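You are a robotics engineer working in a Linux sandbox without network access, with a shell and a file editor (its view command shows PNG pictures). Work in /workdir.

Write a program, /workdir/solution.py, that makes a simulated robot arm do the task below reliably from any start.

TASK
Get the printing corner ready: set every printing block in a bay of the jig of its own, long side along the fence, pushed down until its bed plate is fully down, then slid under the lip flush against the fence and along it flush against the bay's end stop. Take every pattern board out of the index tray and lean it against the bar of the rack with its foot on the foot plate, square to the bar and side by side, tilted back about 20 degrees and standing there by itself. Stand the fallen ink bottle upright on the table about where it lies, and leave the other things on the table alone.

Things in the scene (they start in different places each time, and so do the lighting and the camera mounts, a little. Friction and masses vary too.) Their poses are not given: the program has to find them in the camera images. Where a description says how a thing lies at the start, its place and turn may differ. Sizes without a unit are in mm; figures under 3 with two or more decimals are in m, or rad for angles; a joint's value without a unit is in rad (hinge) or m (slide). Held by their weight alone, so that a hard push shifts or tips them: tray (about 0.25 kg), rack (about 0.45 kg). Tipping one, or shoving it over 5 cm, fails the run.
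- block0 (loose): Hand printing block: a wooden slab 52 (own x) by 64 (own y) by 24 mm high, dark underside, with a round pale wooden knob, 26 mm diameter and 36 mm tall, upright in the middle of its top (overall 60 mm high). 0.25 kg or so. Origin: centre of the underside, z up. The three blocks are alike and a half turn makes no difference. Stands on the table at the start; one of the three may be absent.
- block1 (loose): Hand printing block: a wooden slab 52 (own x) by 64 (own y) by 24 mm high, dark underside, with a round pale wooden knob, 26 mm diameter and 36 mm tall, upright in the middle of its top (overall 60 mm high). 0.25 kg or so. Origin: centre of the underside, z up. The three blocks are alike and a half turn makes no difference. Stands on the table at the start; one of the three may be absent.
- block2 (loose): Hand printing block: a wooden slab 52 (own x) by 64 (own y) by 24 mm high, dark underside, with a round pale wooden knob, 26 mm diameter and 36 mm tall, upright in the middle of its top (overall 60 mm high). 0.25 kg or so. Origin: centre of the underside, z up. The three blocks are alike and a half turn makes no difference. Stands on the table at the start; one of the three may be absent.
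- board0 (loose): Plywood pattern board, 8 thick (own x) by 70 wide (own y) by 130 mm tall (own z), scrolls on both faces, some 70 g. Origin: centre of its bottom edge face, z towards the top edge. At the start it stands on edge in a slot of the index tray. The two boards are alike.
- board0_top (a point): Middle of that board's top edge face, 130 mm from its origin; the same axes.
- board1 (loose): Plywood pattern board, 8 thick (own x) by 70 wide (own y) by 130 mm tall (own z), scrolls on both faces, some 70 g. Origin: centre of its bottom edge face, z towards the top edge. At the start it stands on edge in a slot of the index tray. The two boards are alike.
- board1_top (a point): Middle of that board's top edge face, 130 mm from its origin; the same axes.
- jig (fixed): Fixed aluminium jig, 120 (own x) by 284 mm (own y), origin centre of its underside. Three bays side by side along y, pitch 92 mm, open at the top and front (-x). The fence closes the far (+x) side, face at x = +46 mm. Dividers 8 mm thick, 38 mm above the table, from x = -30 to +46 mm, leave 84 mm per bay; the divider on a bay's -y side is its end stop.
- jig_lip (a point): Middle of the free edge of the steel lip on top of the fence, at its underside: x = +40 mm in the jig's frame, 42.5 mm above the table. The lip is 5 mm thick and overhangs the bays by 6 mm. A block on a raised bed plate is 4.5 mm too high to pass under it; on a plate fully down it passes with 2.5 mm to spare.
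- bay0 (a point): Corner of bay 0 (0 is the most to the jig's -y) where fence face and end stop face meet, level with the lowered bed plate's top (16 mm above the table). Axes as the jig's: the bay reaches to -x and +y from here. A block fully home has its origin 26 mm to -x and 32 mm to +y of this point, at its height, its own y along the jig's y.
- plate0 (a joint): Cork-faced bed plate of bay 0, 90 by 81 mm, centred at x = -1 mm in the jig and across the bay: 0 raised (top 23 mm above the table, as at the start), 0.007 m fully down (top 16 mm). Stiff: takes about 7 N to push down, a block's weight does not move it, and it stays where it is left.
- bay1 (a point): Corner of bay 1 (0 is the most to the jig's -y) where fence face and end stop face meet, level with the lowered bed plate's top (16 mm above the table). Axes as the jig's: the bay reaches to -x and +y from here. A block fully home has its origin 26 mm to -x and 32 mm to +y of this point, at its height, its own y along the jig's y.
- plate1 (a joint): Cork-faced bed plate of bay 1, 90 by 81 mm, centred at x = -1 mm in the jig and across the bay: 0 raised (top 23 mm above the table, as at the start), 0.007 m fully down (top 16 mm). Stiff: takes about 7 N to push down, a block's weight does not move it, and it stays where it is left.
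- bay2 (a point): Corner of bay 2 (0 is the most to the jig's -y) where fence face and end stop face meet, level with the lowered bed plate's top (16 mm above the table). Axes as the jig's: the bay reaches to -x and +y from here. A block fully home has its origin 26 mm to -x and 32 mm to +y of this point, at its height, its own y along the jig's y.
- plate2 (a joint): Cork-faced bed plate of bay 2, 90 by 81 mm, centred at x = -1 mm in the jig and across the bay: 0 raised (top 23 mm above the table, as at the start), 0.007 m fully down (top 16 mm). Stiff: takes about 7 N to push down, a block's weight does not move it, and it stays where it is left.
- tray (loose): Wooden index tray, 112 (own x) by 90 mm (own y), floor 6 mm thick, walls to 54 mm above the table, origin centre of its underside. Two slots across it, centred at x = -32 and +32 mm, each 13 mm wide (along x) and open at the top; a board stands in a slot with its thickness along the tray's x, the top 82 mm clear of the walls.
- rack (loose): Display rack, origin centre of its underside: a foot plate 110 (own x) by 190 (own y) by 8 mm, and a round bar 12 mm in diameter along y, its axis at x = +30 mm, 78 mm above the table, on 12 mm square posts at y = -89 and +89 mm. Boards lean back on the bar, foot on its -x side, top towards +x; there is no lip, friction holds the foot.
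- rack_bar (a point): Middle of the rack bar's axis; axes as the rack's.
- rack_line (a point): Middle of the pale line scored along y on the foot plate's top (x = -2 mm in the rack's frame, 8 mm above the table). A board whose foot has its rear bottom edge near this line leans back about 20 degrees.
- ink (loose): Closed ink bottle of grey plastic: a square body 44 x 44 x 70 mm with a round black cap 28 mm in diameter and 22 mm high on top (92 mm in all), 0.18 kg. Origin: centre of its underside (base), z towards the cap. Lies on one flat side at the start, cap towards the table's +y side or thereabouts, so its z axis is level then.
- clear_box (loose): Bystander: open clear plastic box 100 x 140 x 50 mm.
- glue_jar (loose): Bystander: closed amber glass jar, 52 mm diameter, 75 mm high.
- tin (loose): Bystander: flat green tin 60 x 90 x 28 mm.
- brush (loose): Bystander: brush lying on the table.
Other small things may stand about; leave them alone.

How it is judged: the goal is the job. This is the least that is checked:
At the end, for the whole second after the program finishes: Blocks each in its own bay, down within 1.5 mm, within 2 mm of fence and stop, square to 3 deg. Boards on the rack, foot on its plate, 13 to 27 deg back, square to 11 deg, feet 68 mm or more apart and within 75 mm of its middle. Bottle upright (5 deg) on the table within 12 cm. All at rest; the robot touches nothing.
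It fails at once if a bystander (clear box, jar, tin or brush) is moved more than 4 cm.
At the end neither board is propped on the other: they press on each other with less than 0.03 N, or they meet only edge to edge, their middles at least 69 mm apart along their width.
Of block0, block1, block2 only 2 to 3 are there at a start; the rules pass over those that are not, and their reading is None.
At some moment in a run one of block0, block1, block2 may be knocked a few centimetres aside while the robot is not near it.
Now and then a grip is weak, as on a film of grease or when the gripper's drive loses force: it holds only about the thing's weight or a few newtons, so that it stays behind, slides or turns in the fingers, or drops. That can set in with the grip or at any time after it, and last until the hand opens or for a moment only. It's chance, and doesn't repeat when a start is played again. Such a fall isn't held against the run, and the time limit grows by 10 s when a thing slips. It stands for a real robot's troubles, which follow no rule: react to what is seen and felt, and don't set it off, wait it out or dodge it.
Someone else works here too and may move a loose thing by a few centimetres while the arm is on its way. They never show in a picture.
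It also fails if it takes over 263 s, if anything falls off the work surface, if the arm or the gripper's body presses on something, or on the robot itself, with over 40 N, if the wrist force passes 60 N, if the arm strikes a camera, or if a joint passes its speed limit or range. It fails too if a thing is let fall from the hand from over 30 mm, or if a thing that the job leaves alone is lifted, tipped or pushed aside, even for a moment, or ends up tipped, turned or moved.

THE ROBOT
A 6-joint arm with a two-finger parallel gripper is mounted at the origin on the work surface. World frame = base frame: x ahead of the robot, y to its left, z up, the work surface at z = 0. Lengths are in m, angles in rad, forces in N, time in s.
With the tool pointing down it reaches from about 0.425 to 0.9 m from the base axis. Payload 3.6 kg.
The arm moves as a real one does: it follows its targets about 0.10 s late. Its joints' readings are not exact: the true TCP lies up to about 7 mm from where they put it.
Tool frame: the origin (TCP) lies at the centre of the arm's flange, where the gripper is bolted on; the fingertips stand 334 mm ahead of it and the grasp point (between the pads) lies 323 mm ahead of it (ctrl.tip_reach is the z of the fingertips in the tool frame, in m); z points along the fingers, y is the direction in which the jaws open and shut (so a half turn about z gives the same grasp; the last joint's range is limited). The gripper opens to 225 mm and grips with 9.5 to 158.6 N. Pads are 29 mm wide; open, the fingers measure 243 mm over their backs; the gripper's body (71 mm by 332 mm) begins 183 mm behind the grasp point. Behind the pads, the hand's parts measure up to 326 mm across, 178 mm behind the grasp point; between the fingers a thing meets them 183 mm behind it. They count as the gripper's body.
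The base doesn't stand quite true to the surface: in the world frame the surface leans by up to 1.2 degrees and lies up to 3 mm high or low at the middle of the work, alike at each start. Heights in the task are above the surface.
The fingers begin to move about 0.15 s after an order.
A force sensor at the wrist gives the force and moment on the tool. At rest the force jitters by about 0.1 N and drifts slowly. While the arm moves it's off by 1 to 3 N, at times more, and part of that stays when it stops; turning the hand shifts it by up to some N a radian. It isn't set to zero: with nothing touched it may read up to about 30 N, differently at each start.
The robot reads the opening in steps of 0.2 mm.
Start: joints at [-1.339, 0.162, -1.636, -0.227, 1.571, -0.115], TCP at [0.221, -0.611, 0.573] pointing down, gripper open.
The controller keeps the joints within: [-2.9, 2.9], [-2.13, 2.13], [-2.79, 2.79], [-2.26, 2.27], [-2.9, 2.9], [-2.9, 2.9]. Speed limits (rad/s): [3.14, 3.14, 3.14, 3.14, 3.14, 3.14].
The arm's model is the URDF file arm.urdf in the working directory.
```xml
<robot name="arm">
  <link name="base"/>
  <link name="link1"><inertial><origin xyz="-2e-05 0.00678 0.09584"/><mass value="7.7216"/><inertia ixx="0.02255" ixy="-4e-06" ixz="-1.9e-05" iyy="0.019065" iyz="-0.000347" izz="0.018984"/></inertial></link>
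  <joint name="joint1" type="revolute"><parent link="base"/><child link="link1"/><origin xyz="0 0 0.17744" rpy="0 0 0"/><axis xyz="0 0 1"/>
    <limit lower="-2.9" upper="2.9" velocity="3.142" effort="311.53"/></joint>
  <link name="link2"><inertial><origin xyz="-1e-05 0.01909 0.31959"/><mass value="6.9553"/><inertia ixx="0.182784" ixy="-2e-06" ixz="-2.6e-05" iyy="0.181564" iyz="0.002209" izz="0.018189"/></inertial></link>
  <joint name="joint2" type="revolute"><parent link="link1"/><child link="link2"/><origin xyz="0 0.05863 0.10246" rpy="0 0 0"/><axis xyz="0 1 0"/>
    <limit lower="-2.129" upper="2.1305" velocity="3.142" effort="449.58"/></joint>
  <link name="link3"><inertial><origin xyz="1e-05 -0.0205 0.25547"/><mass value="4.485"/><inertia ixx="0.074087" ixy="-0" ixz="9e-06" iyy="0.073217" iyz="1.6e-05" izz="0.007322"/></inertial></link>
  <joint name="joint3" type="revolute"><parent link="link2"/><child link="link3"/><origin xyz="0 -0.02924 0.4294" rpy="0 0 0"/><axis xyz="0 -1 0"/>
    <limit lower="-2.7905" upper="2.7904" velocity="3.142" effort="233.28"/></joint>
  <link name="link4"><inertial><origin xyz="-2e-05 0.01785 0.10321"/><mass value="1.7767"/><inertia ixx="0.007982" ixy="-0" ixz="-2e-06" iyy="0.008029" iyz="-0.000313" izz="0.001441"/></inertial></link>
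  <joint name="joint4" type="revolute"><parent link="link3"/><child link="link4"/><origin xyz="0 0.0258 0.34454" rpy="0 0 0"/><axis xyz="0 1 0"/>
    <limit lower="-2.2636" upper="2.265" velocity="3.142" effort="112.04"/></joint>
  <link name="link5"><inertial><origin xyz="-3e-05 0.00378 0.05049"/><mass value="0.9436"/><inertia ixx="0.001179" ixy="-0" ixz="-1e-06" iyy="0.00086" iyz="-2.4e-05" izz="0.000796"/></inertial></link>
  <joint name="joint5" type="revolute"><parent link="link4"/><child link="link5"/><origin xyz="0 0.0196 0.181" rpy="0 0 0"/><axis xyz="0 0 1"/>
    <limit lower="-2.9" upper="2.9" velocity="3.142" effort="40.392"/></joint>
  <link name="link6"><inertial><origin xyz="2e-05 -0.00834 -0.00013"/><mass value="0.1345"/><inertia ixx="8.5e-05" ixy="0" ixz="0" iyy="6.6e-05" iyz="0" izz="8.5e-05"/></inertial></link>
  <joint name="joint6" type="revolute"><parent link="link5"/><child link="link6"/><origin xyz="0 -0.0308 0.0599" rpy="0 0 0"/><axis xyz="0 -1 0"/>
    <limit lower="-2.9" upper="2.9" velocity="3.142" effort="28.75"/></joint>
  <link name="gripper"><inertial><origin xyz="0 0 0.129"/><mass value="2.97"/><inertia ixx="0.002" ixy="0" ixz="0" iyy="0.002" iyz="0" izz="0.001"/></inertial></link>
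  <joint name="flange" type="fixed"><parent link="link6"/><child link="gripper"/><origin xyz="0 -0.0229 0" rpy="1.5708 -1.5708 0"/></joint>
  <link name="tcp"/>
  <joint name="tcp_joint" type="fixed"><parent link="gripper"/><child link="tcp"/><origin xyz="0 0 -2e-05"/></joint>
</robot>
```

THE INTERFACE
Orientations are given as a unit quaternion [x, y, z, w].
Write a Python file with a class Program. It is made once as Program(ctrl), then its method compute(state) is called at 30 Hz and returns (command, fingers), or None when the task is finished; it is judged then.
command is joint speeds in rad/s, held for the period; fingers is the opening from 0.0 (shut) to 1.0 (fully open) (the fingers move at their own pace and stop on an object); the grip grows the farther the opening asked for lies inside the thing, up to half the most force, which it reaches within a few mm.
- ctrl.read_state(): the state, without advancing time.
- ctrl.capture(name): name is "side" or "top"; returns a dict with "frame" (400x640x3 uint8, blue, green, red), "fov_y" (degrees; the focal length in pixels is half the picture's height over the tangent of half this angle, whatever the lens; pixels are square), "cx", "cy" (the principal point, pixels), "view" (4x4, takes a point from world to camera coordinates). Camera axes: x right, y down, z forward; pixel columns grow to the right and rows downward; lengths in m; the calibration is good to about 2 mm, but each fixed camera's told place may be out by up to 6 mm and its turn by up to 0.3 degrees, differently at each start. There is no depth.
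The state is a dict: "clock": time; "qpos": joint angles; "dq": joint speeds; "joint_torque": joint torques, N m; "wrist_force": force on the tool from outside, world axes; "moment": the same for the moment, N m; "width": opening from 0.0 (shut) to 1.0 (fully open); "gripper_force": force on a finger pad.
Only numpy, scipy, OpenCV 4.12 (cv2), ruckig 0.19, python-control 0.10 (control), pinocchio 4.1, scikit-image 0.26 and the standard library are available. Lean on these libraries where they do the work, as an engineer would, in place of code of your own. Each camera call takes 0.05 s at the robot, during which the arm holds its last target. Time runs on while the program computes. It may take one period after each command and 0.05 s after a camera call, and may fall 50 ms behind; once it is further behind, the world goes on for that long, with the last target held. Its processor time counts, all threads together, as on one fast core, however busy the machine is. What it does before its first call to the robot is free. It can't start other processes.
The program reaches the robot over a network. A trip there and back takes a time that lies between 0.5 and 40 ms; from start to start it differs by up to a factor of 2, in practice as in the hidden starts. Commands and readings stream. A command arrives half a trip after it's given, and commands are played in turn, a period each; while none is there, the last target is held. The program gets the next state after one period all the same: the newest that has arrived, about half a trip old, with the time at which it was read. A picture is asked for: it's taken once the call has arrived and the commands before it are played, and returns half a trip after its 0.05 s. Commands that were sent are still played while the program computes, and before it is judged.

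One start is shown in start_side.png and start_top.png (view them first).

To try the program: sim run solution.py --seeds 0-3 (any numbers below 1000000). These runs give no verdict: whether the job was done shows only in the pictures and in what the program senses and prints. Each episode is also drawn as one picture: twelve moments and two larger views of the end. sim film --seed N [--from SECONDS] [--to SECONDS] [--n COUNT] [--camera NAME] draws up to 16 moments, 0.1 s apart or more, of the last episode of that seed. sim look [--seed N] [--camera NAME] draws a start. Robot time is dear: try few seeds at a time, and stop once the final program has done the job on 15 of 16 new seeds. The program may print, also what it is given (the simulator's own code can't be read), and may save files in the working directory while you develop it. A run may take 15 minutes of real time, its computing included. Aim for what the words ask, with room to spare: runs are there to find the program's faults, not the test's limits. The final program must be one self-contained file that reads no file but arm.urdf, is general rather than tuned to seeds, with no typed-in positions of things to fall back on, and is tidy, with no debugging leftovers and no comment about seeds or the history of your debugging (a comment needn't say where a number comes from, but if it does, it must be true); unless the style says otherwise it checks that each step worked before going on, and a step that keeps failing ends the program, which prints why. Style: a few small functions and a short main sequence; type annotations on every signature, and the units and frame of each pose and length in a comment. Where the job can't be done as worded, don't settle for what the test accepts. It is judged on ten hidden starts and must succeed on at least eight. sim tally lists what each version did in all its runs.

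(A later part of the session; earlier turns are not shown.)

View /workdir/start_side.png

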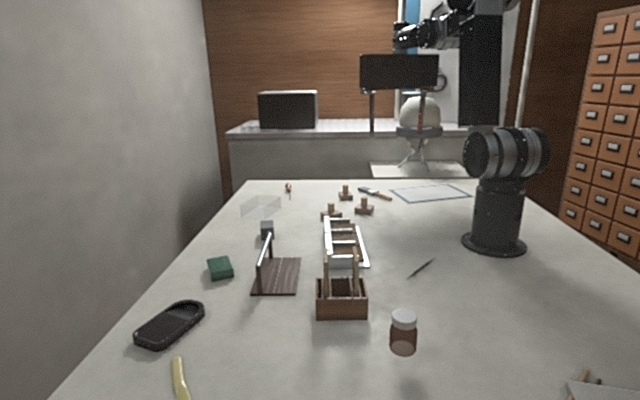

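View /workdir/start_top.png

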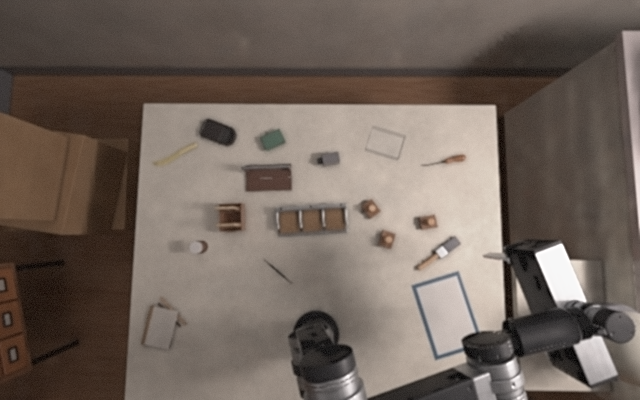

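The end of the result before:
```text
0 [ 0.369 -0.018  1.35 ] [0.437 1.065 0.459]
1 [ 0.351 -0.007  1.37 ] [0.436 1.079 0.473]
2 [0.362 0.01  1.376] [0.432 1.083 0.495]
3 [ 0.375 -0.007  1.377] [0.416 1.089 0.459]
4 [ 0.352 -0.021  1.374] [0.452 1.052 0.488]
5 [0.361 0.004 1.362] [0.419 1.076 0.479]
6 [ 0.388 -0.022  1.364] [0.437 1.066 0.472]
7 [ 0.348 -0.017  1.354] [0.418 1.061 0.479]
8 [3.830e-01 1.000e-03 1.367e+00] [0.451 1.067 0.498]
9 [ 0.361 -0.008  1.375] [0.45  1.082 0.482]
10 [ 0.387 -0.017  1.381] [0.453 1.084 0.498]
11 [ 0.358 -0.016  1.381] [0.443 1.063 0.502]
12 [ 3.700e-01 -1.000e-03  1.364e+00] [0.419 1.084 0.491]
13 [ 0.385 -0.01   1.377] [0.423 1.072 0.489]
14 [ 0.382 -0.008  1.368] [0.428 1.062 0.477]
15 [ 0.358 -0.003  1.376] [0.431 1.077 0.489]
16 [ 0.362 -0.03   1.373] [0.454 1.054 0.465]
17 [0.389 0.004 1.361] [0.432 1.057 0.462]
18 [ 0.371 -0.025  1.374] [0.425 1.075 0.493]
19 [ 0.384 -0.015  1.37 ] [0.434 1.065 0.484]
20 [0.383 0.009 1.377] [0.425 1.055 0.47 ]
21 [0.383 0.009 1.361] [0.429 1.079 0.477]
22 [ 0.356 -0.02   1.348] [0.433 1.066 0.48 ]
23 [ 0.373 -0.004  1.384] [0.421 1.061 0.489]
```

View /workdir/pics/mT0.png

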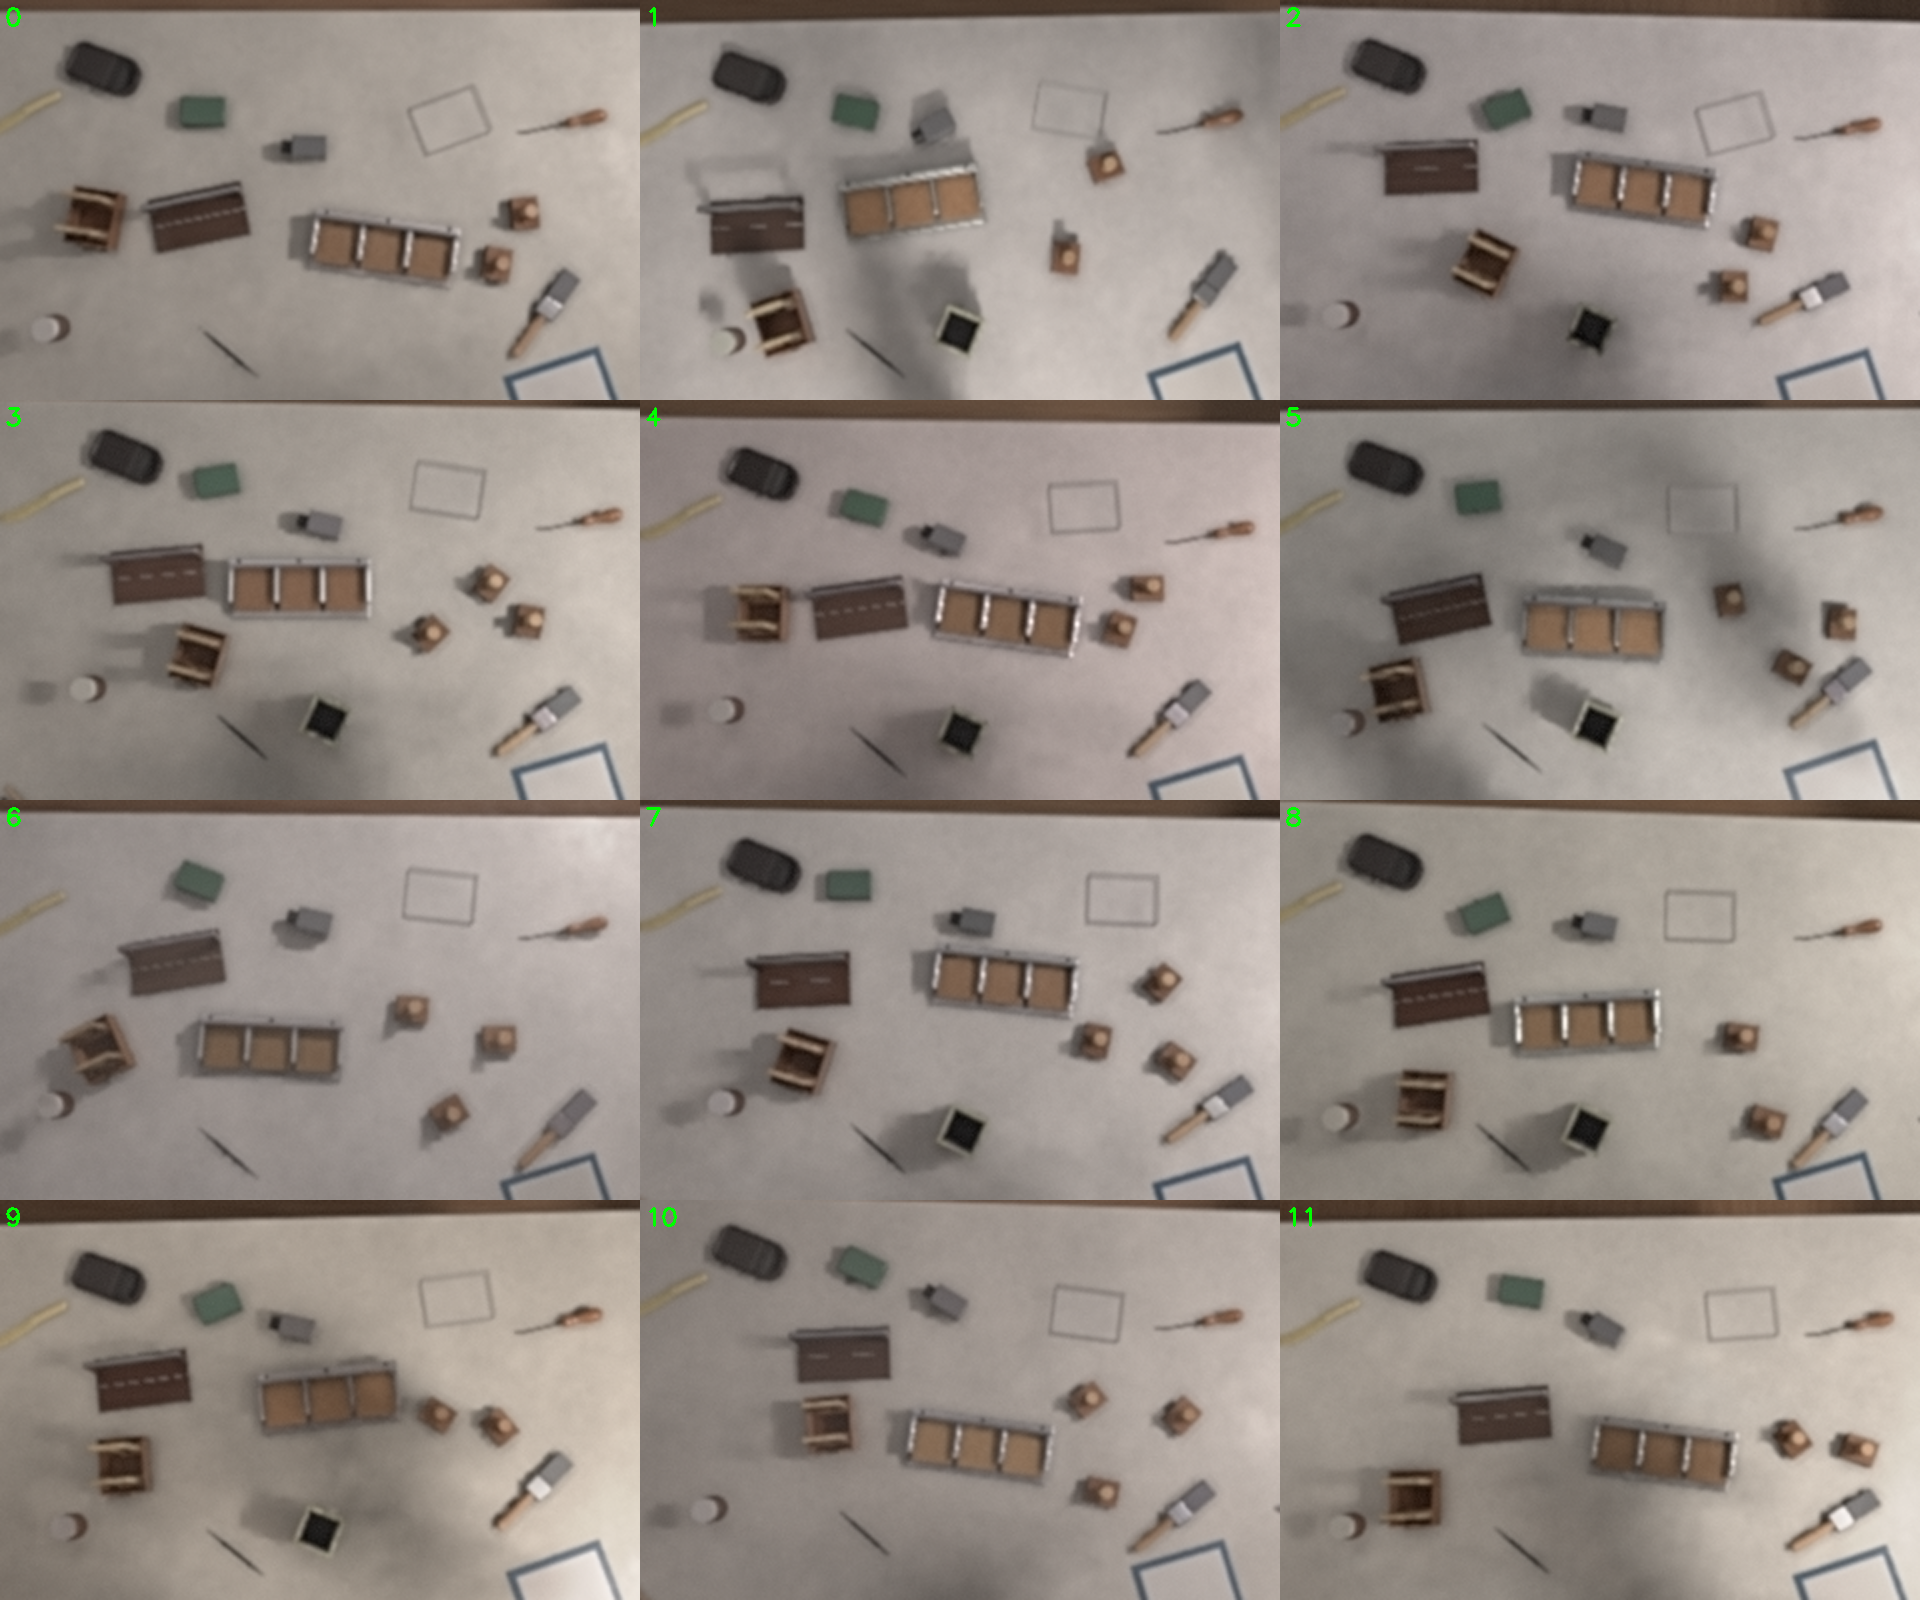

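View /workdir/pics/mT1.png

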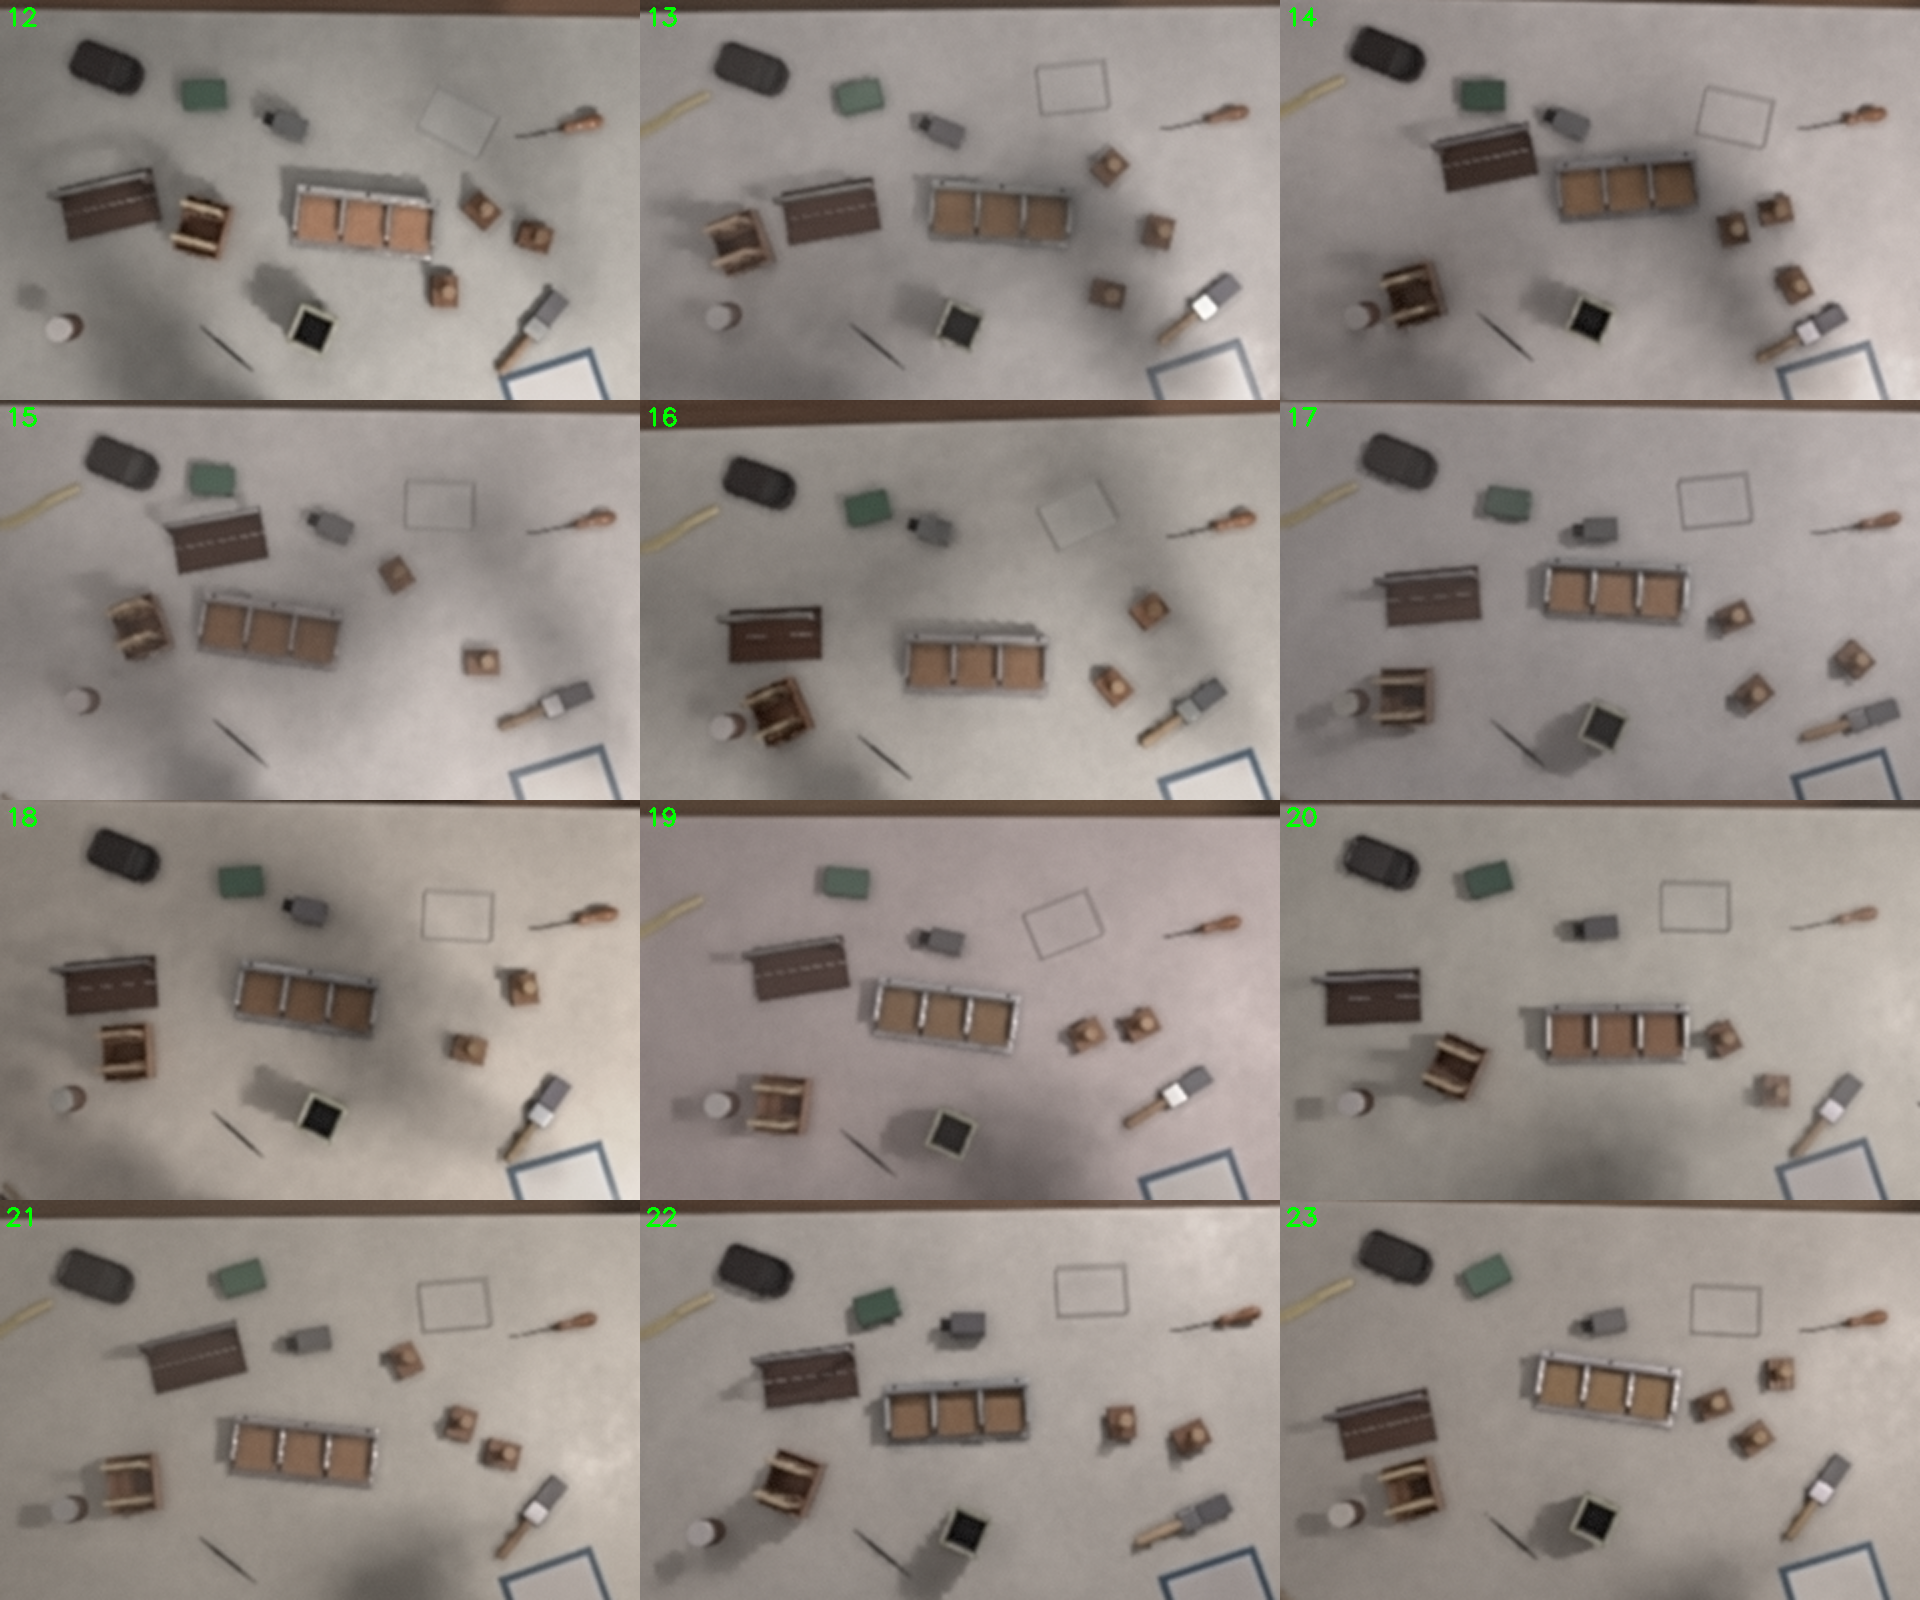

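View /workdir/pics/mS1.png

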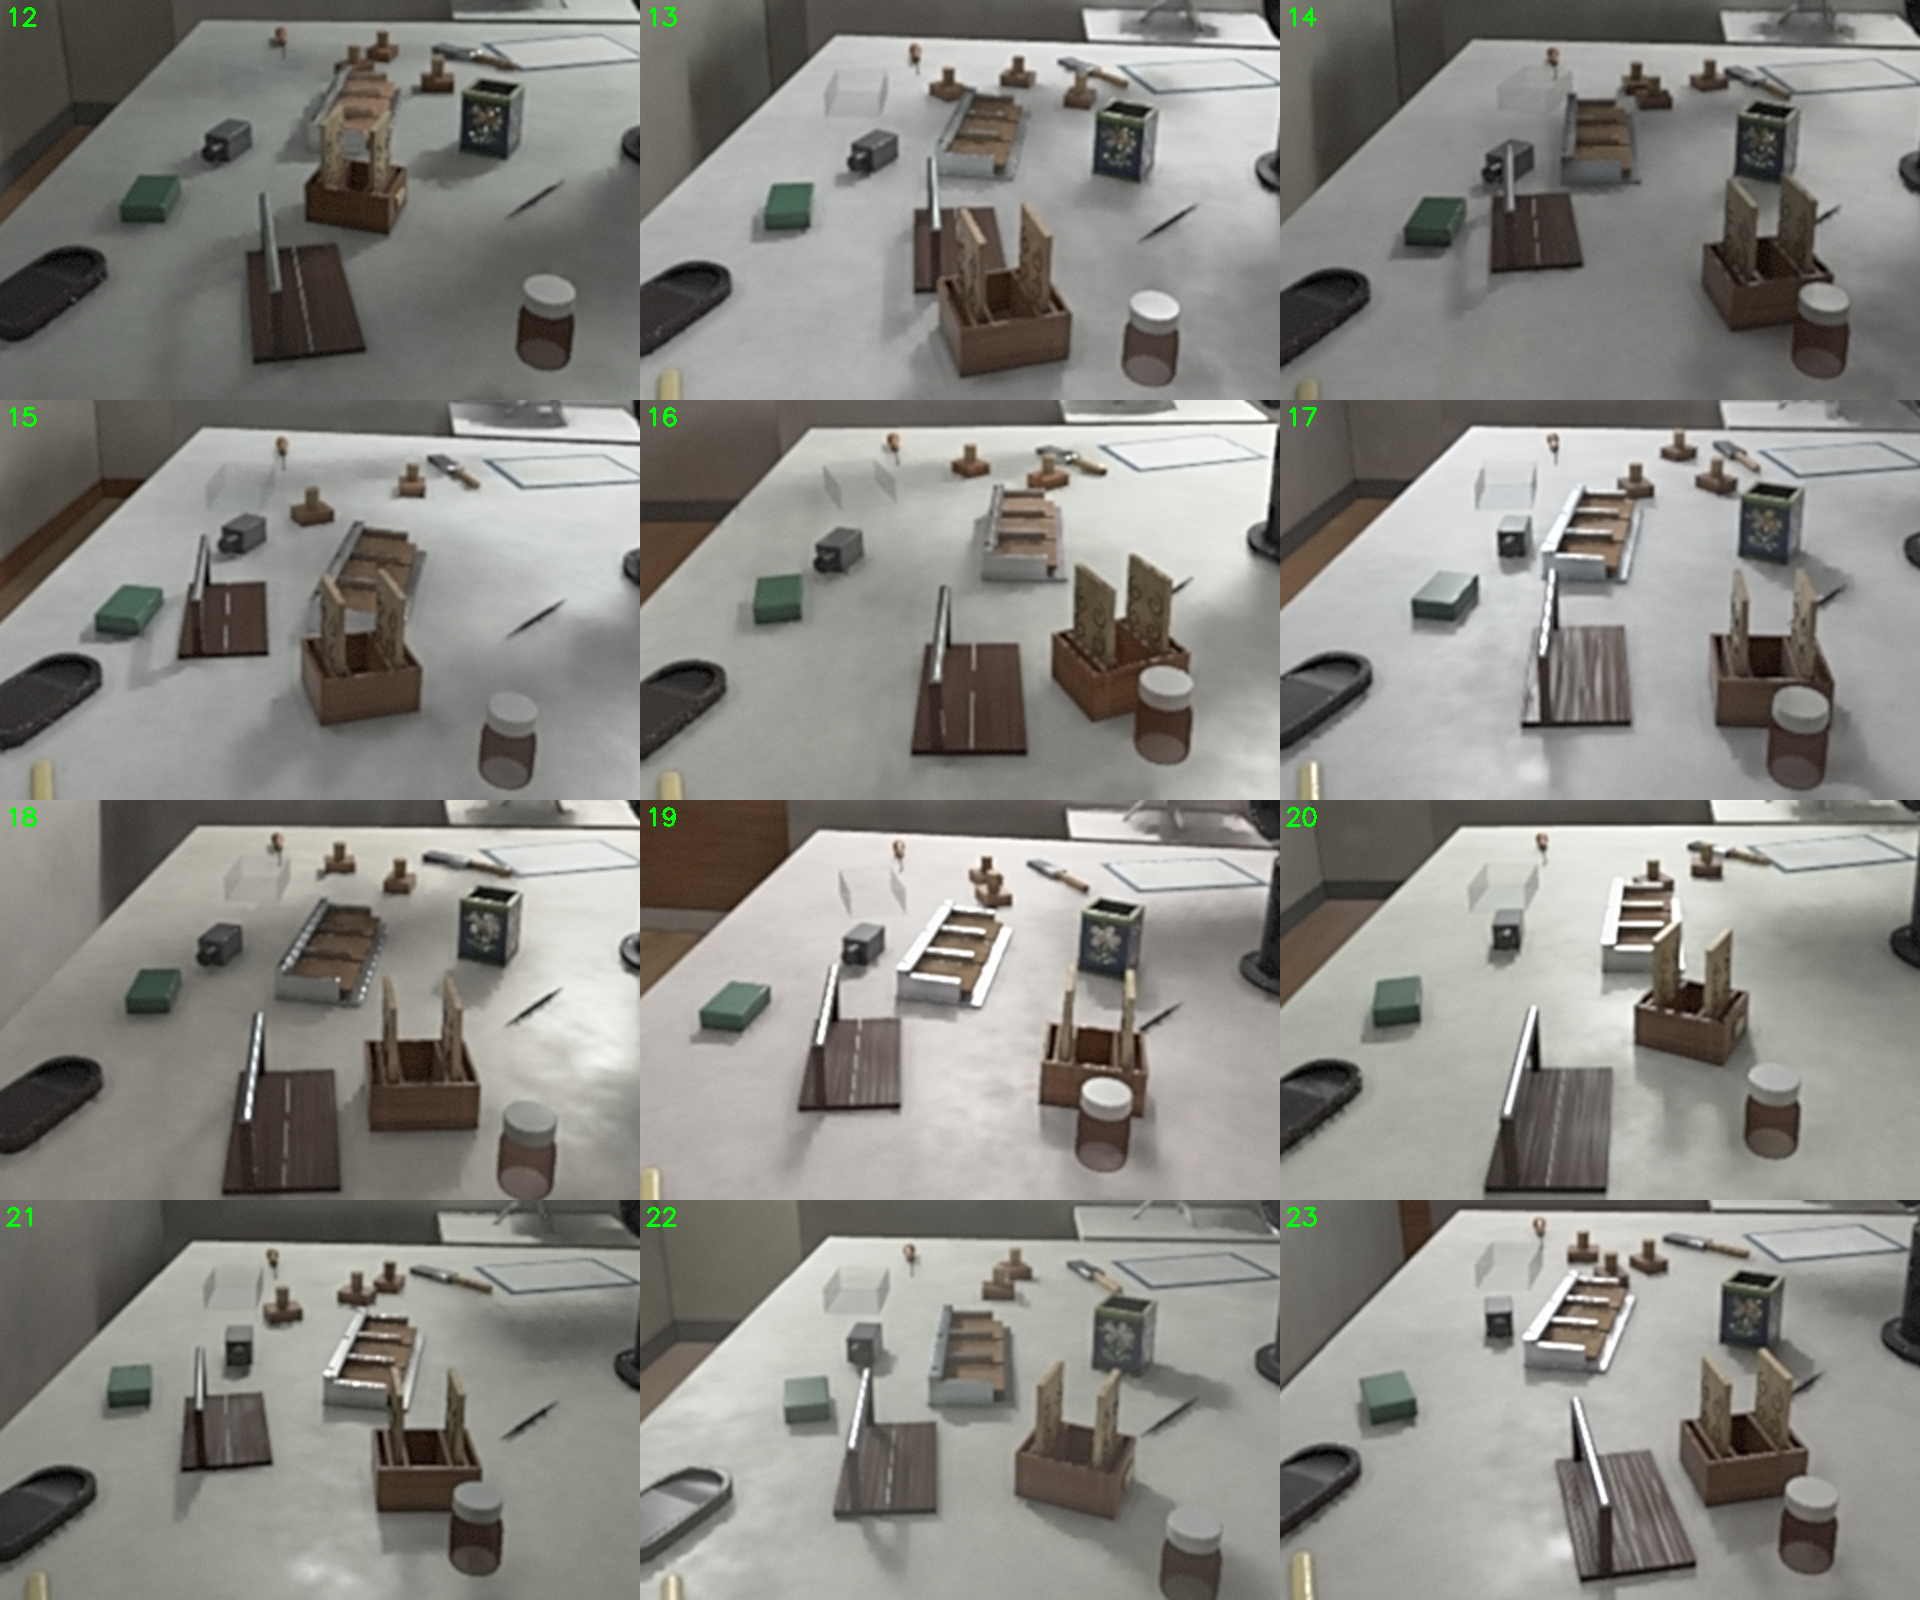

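```bash
cd /workdir; cat > exp_base.py <<'E'
import numpy as np, pickle, time, pinocchio as pin
from scipy.spatial.transform import Rotation as Rot
DT=1/30
def down(yaw):
    y=np.array([np.cos(yaw),np.sin(yaw),0]);z=np.array([0,0,-1.]);return np.column_stack([np.cross(y,z),y,z])
class Base:
    def __init__(s, ctrl):
        s.c=ctrl; s.m=pin.buildModelFromUrdf('arm.urdf'); s.d=s.m.createData(); s.f=s.m.getFrameId('tcp')
        s.g=s.main(); s.q=None; s.open=1.0; s.log=[]; s.shots=[]; s.tag=''
    def fk(s,q):
        pin.framesForwardKinematics(s.m,s.d,q); M=s.d.oMf[s.f]; return M.translation+M.rotation[:,2]*s.c.tip_reach, M.rotation.copy()
    def ik(s,p,R,q):
        T=pin.SE3(R,p-R[:,2]*s.c.tip_reach); q=q.copy()
        for _ in range(5):
            pin.framesForwardKinematics(s.m,s.d,q); e=pin.log6(s.d.oMf[s.f].actInv(T)).vector
            q+=np.linalg.solve(pin.computeFrameJacobian(s.m,s.d,q,s.f),e)
        return q
    def compute(s,st):
        s.st=st
        if s.q is None: s.q=st['qpos'].copy()
        s.log.append((s.tag,st,s.fk(s.q)[0],s.fk(st['qpos'])[0],s.q.copy()))
        try: q=next(s.g)
        except StopIteration:
            pickle.dump((s.log,s.shots),open('data/e_%d.pkl'%time.time_ns(),'wb')); return None
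        v=(q-s.q)/DT; s.q=q; return v,s.open
    def wait(s,t):
        for _ in range(int(t*30)): yield s.q
    def move(s,p,R,v=.3):
        p0,R0=s.fk(s.q); p=np.array(p,float); w=Rot.from_matrix(R@R0.T).as_rotvec()
        n=int(30*(0.4+max(np.linalg.norm(p-p0)/v,np.linalg.norm(w)/1.0)))
        for i in range(1,n+1):
            u=i/n;u=u**3*(10-15*u+6*u*u); yield s.ik(p0+u*(p-p0),Rot.from_rotvec(u*w).as_matrix()@R0,s.q)
    def touch(s,d,v,th,dist):
        p,R=s.fk(s.q); f0=s.st['wrist_force'].copy(); d=np.array(d,float)
        for i in range(int(dist/v*30)):
            if -(s.st['wrist_force']-f0)@d>th: break
            p=p+d*v*DT; yield s.ik(p,R,s.q)
    def shot(s):
        s.shots.append(dict(pose=s.fk(s.st['qpos']),state=s.st,top=[s.c.capture('top') for _ in range(2)],side=[s.c.capture('side') for _ in range(2)]))
E
cat exp_base.py - > e1.py <<'E'
class Program(Base):
    def main(s):
        print(s.fk(s.q), s.c.tip_reach); s.shot()
        s.open=0.2
        for x,y in [(.66,-.36),(.38,-.25),(.64,-.12),(.45,.12),(.82,0.0),(.70,.36),(.40,.33)]:
            R=down(np.arctan2(y,x)); 
            if s.fk(s.q)[1][:,1]@R[:,1]<0: R=down(np.arctan2(y,x)+np.pi)
            s.tag='move'; yield from s.move([x,y,.2],R); yield from s.move([x,y,.025],R); yield from s.wait(.5); s.shot()
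            s.tag='touch'; yield from s.touch([0,0,-1],.01,4,.05); yield from s.wait(.5)
            print(s.fk(s.q)[0],s.fk(s.st['qpos'])[0],s.st['wrist_force'],s.q.round(2))
            s.tag='move'; yield from s.move([x,y,.2],R)
E
sim run e1.py --seeds 0; mv data/e_*.pkl data/e1_0.pkl; python -c "import matplotlib; print('mpl')"
```

```text
seed 0: stopped at 4.22 s: the force at the wrist passed 60 N (4.22 s)
  peaks (forces smoothed over 0.04 s; joint_speed as a share of its limit): {'wrist_N': 60.04, 'joint_speed': 0.46}
  printed:
    (array([ 0.22087037, -0.61105737,  0.23806739]), array([[ 3.39927133e-01, -9.40451758e-01, -1.86891667e-04],
           [-9.40451386e-01, -3.39927166e-01,  8.43925391e-04],
           [-8.57200672e-04, -1.11110611e-04, -9.99999626e-01]])) 0.3341
seed 0 drawn, picture: /workdir/pics/film_25_0.png
1 run
mpl
mv: cannot stat 'data/e_*.pkl': No such file or directory
```

View /workdir/pics/film_25_0.png

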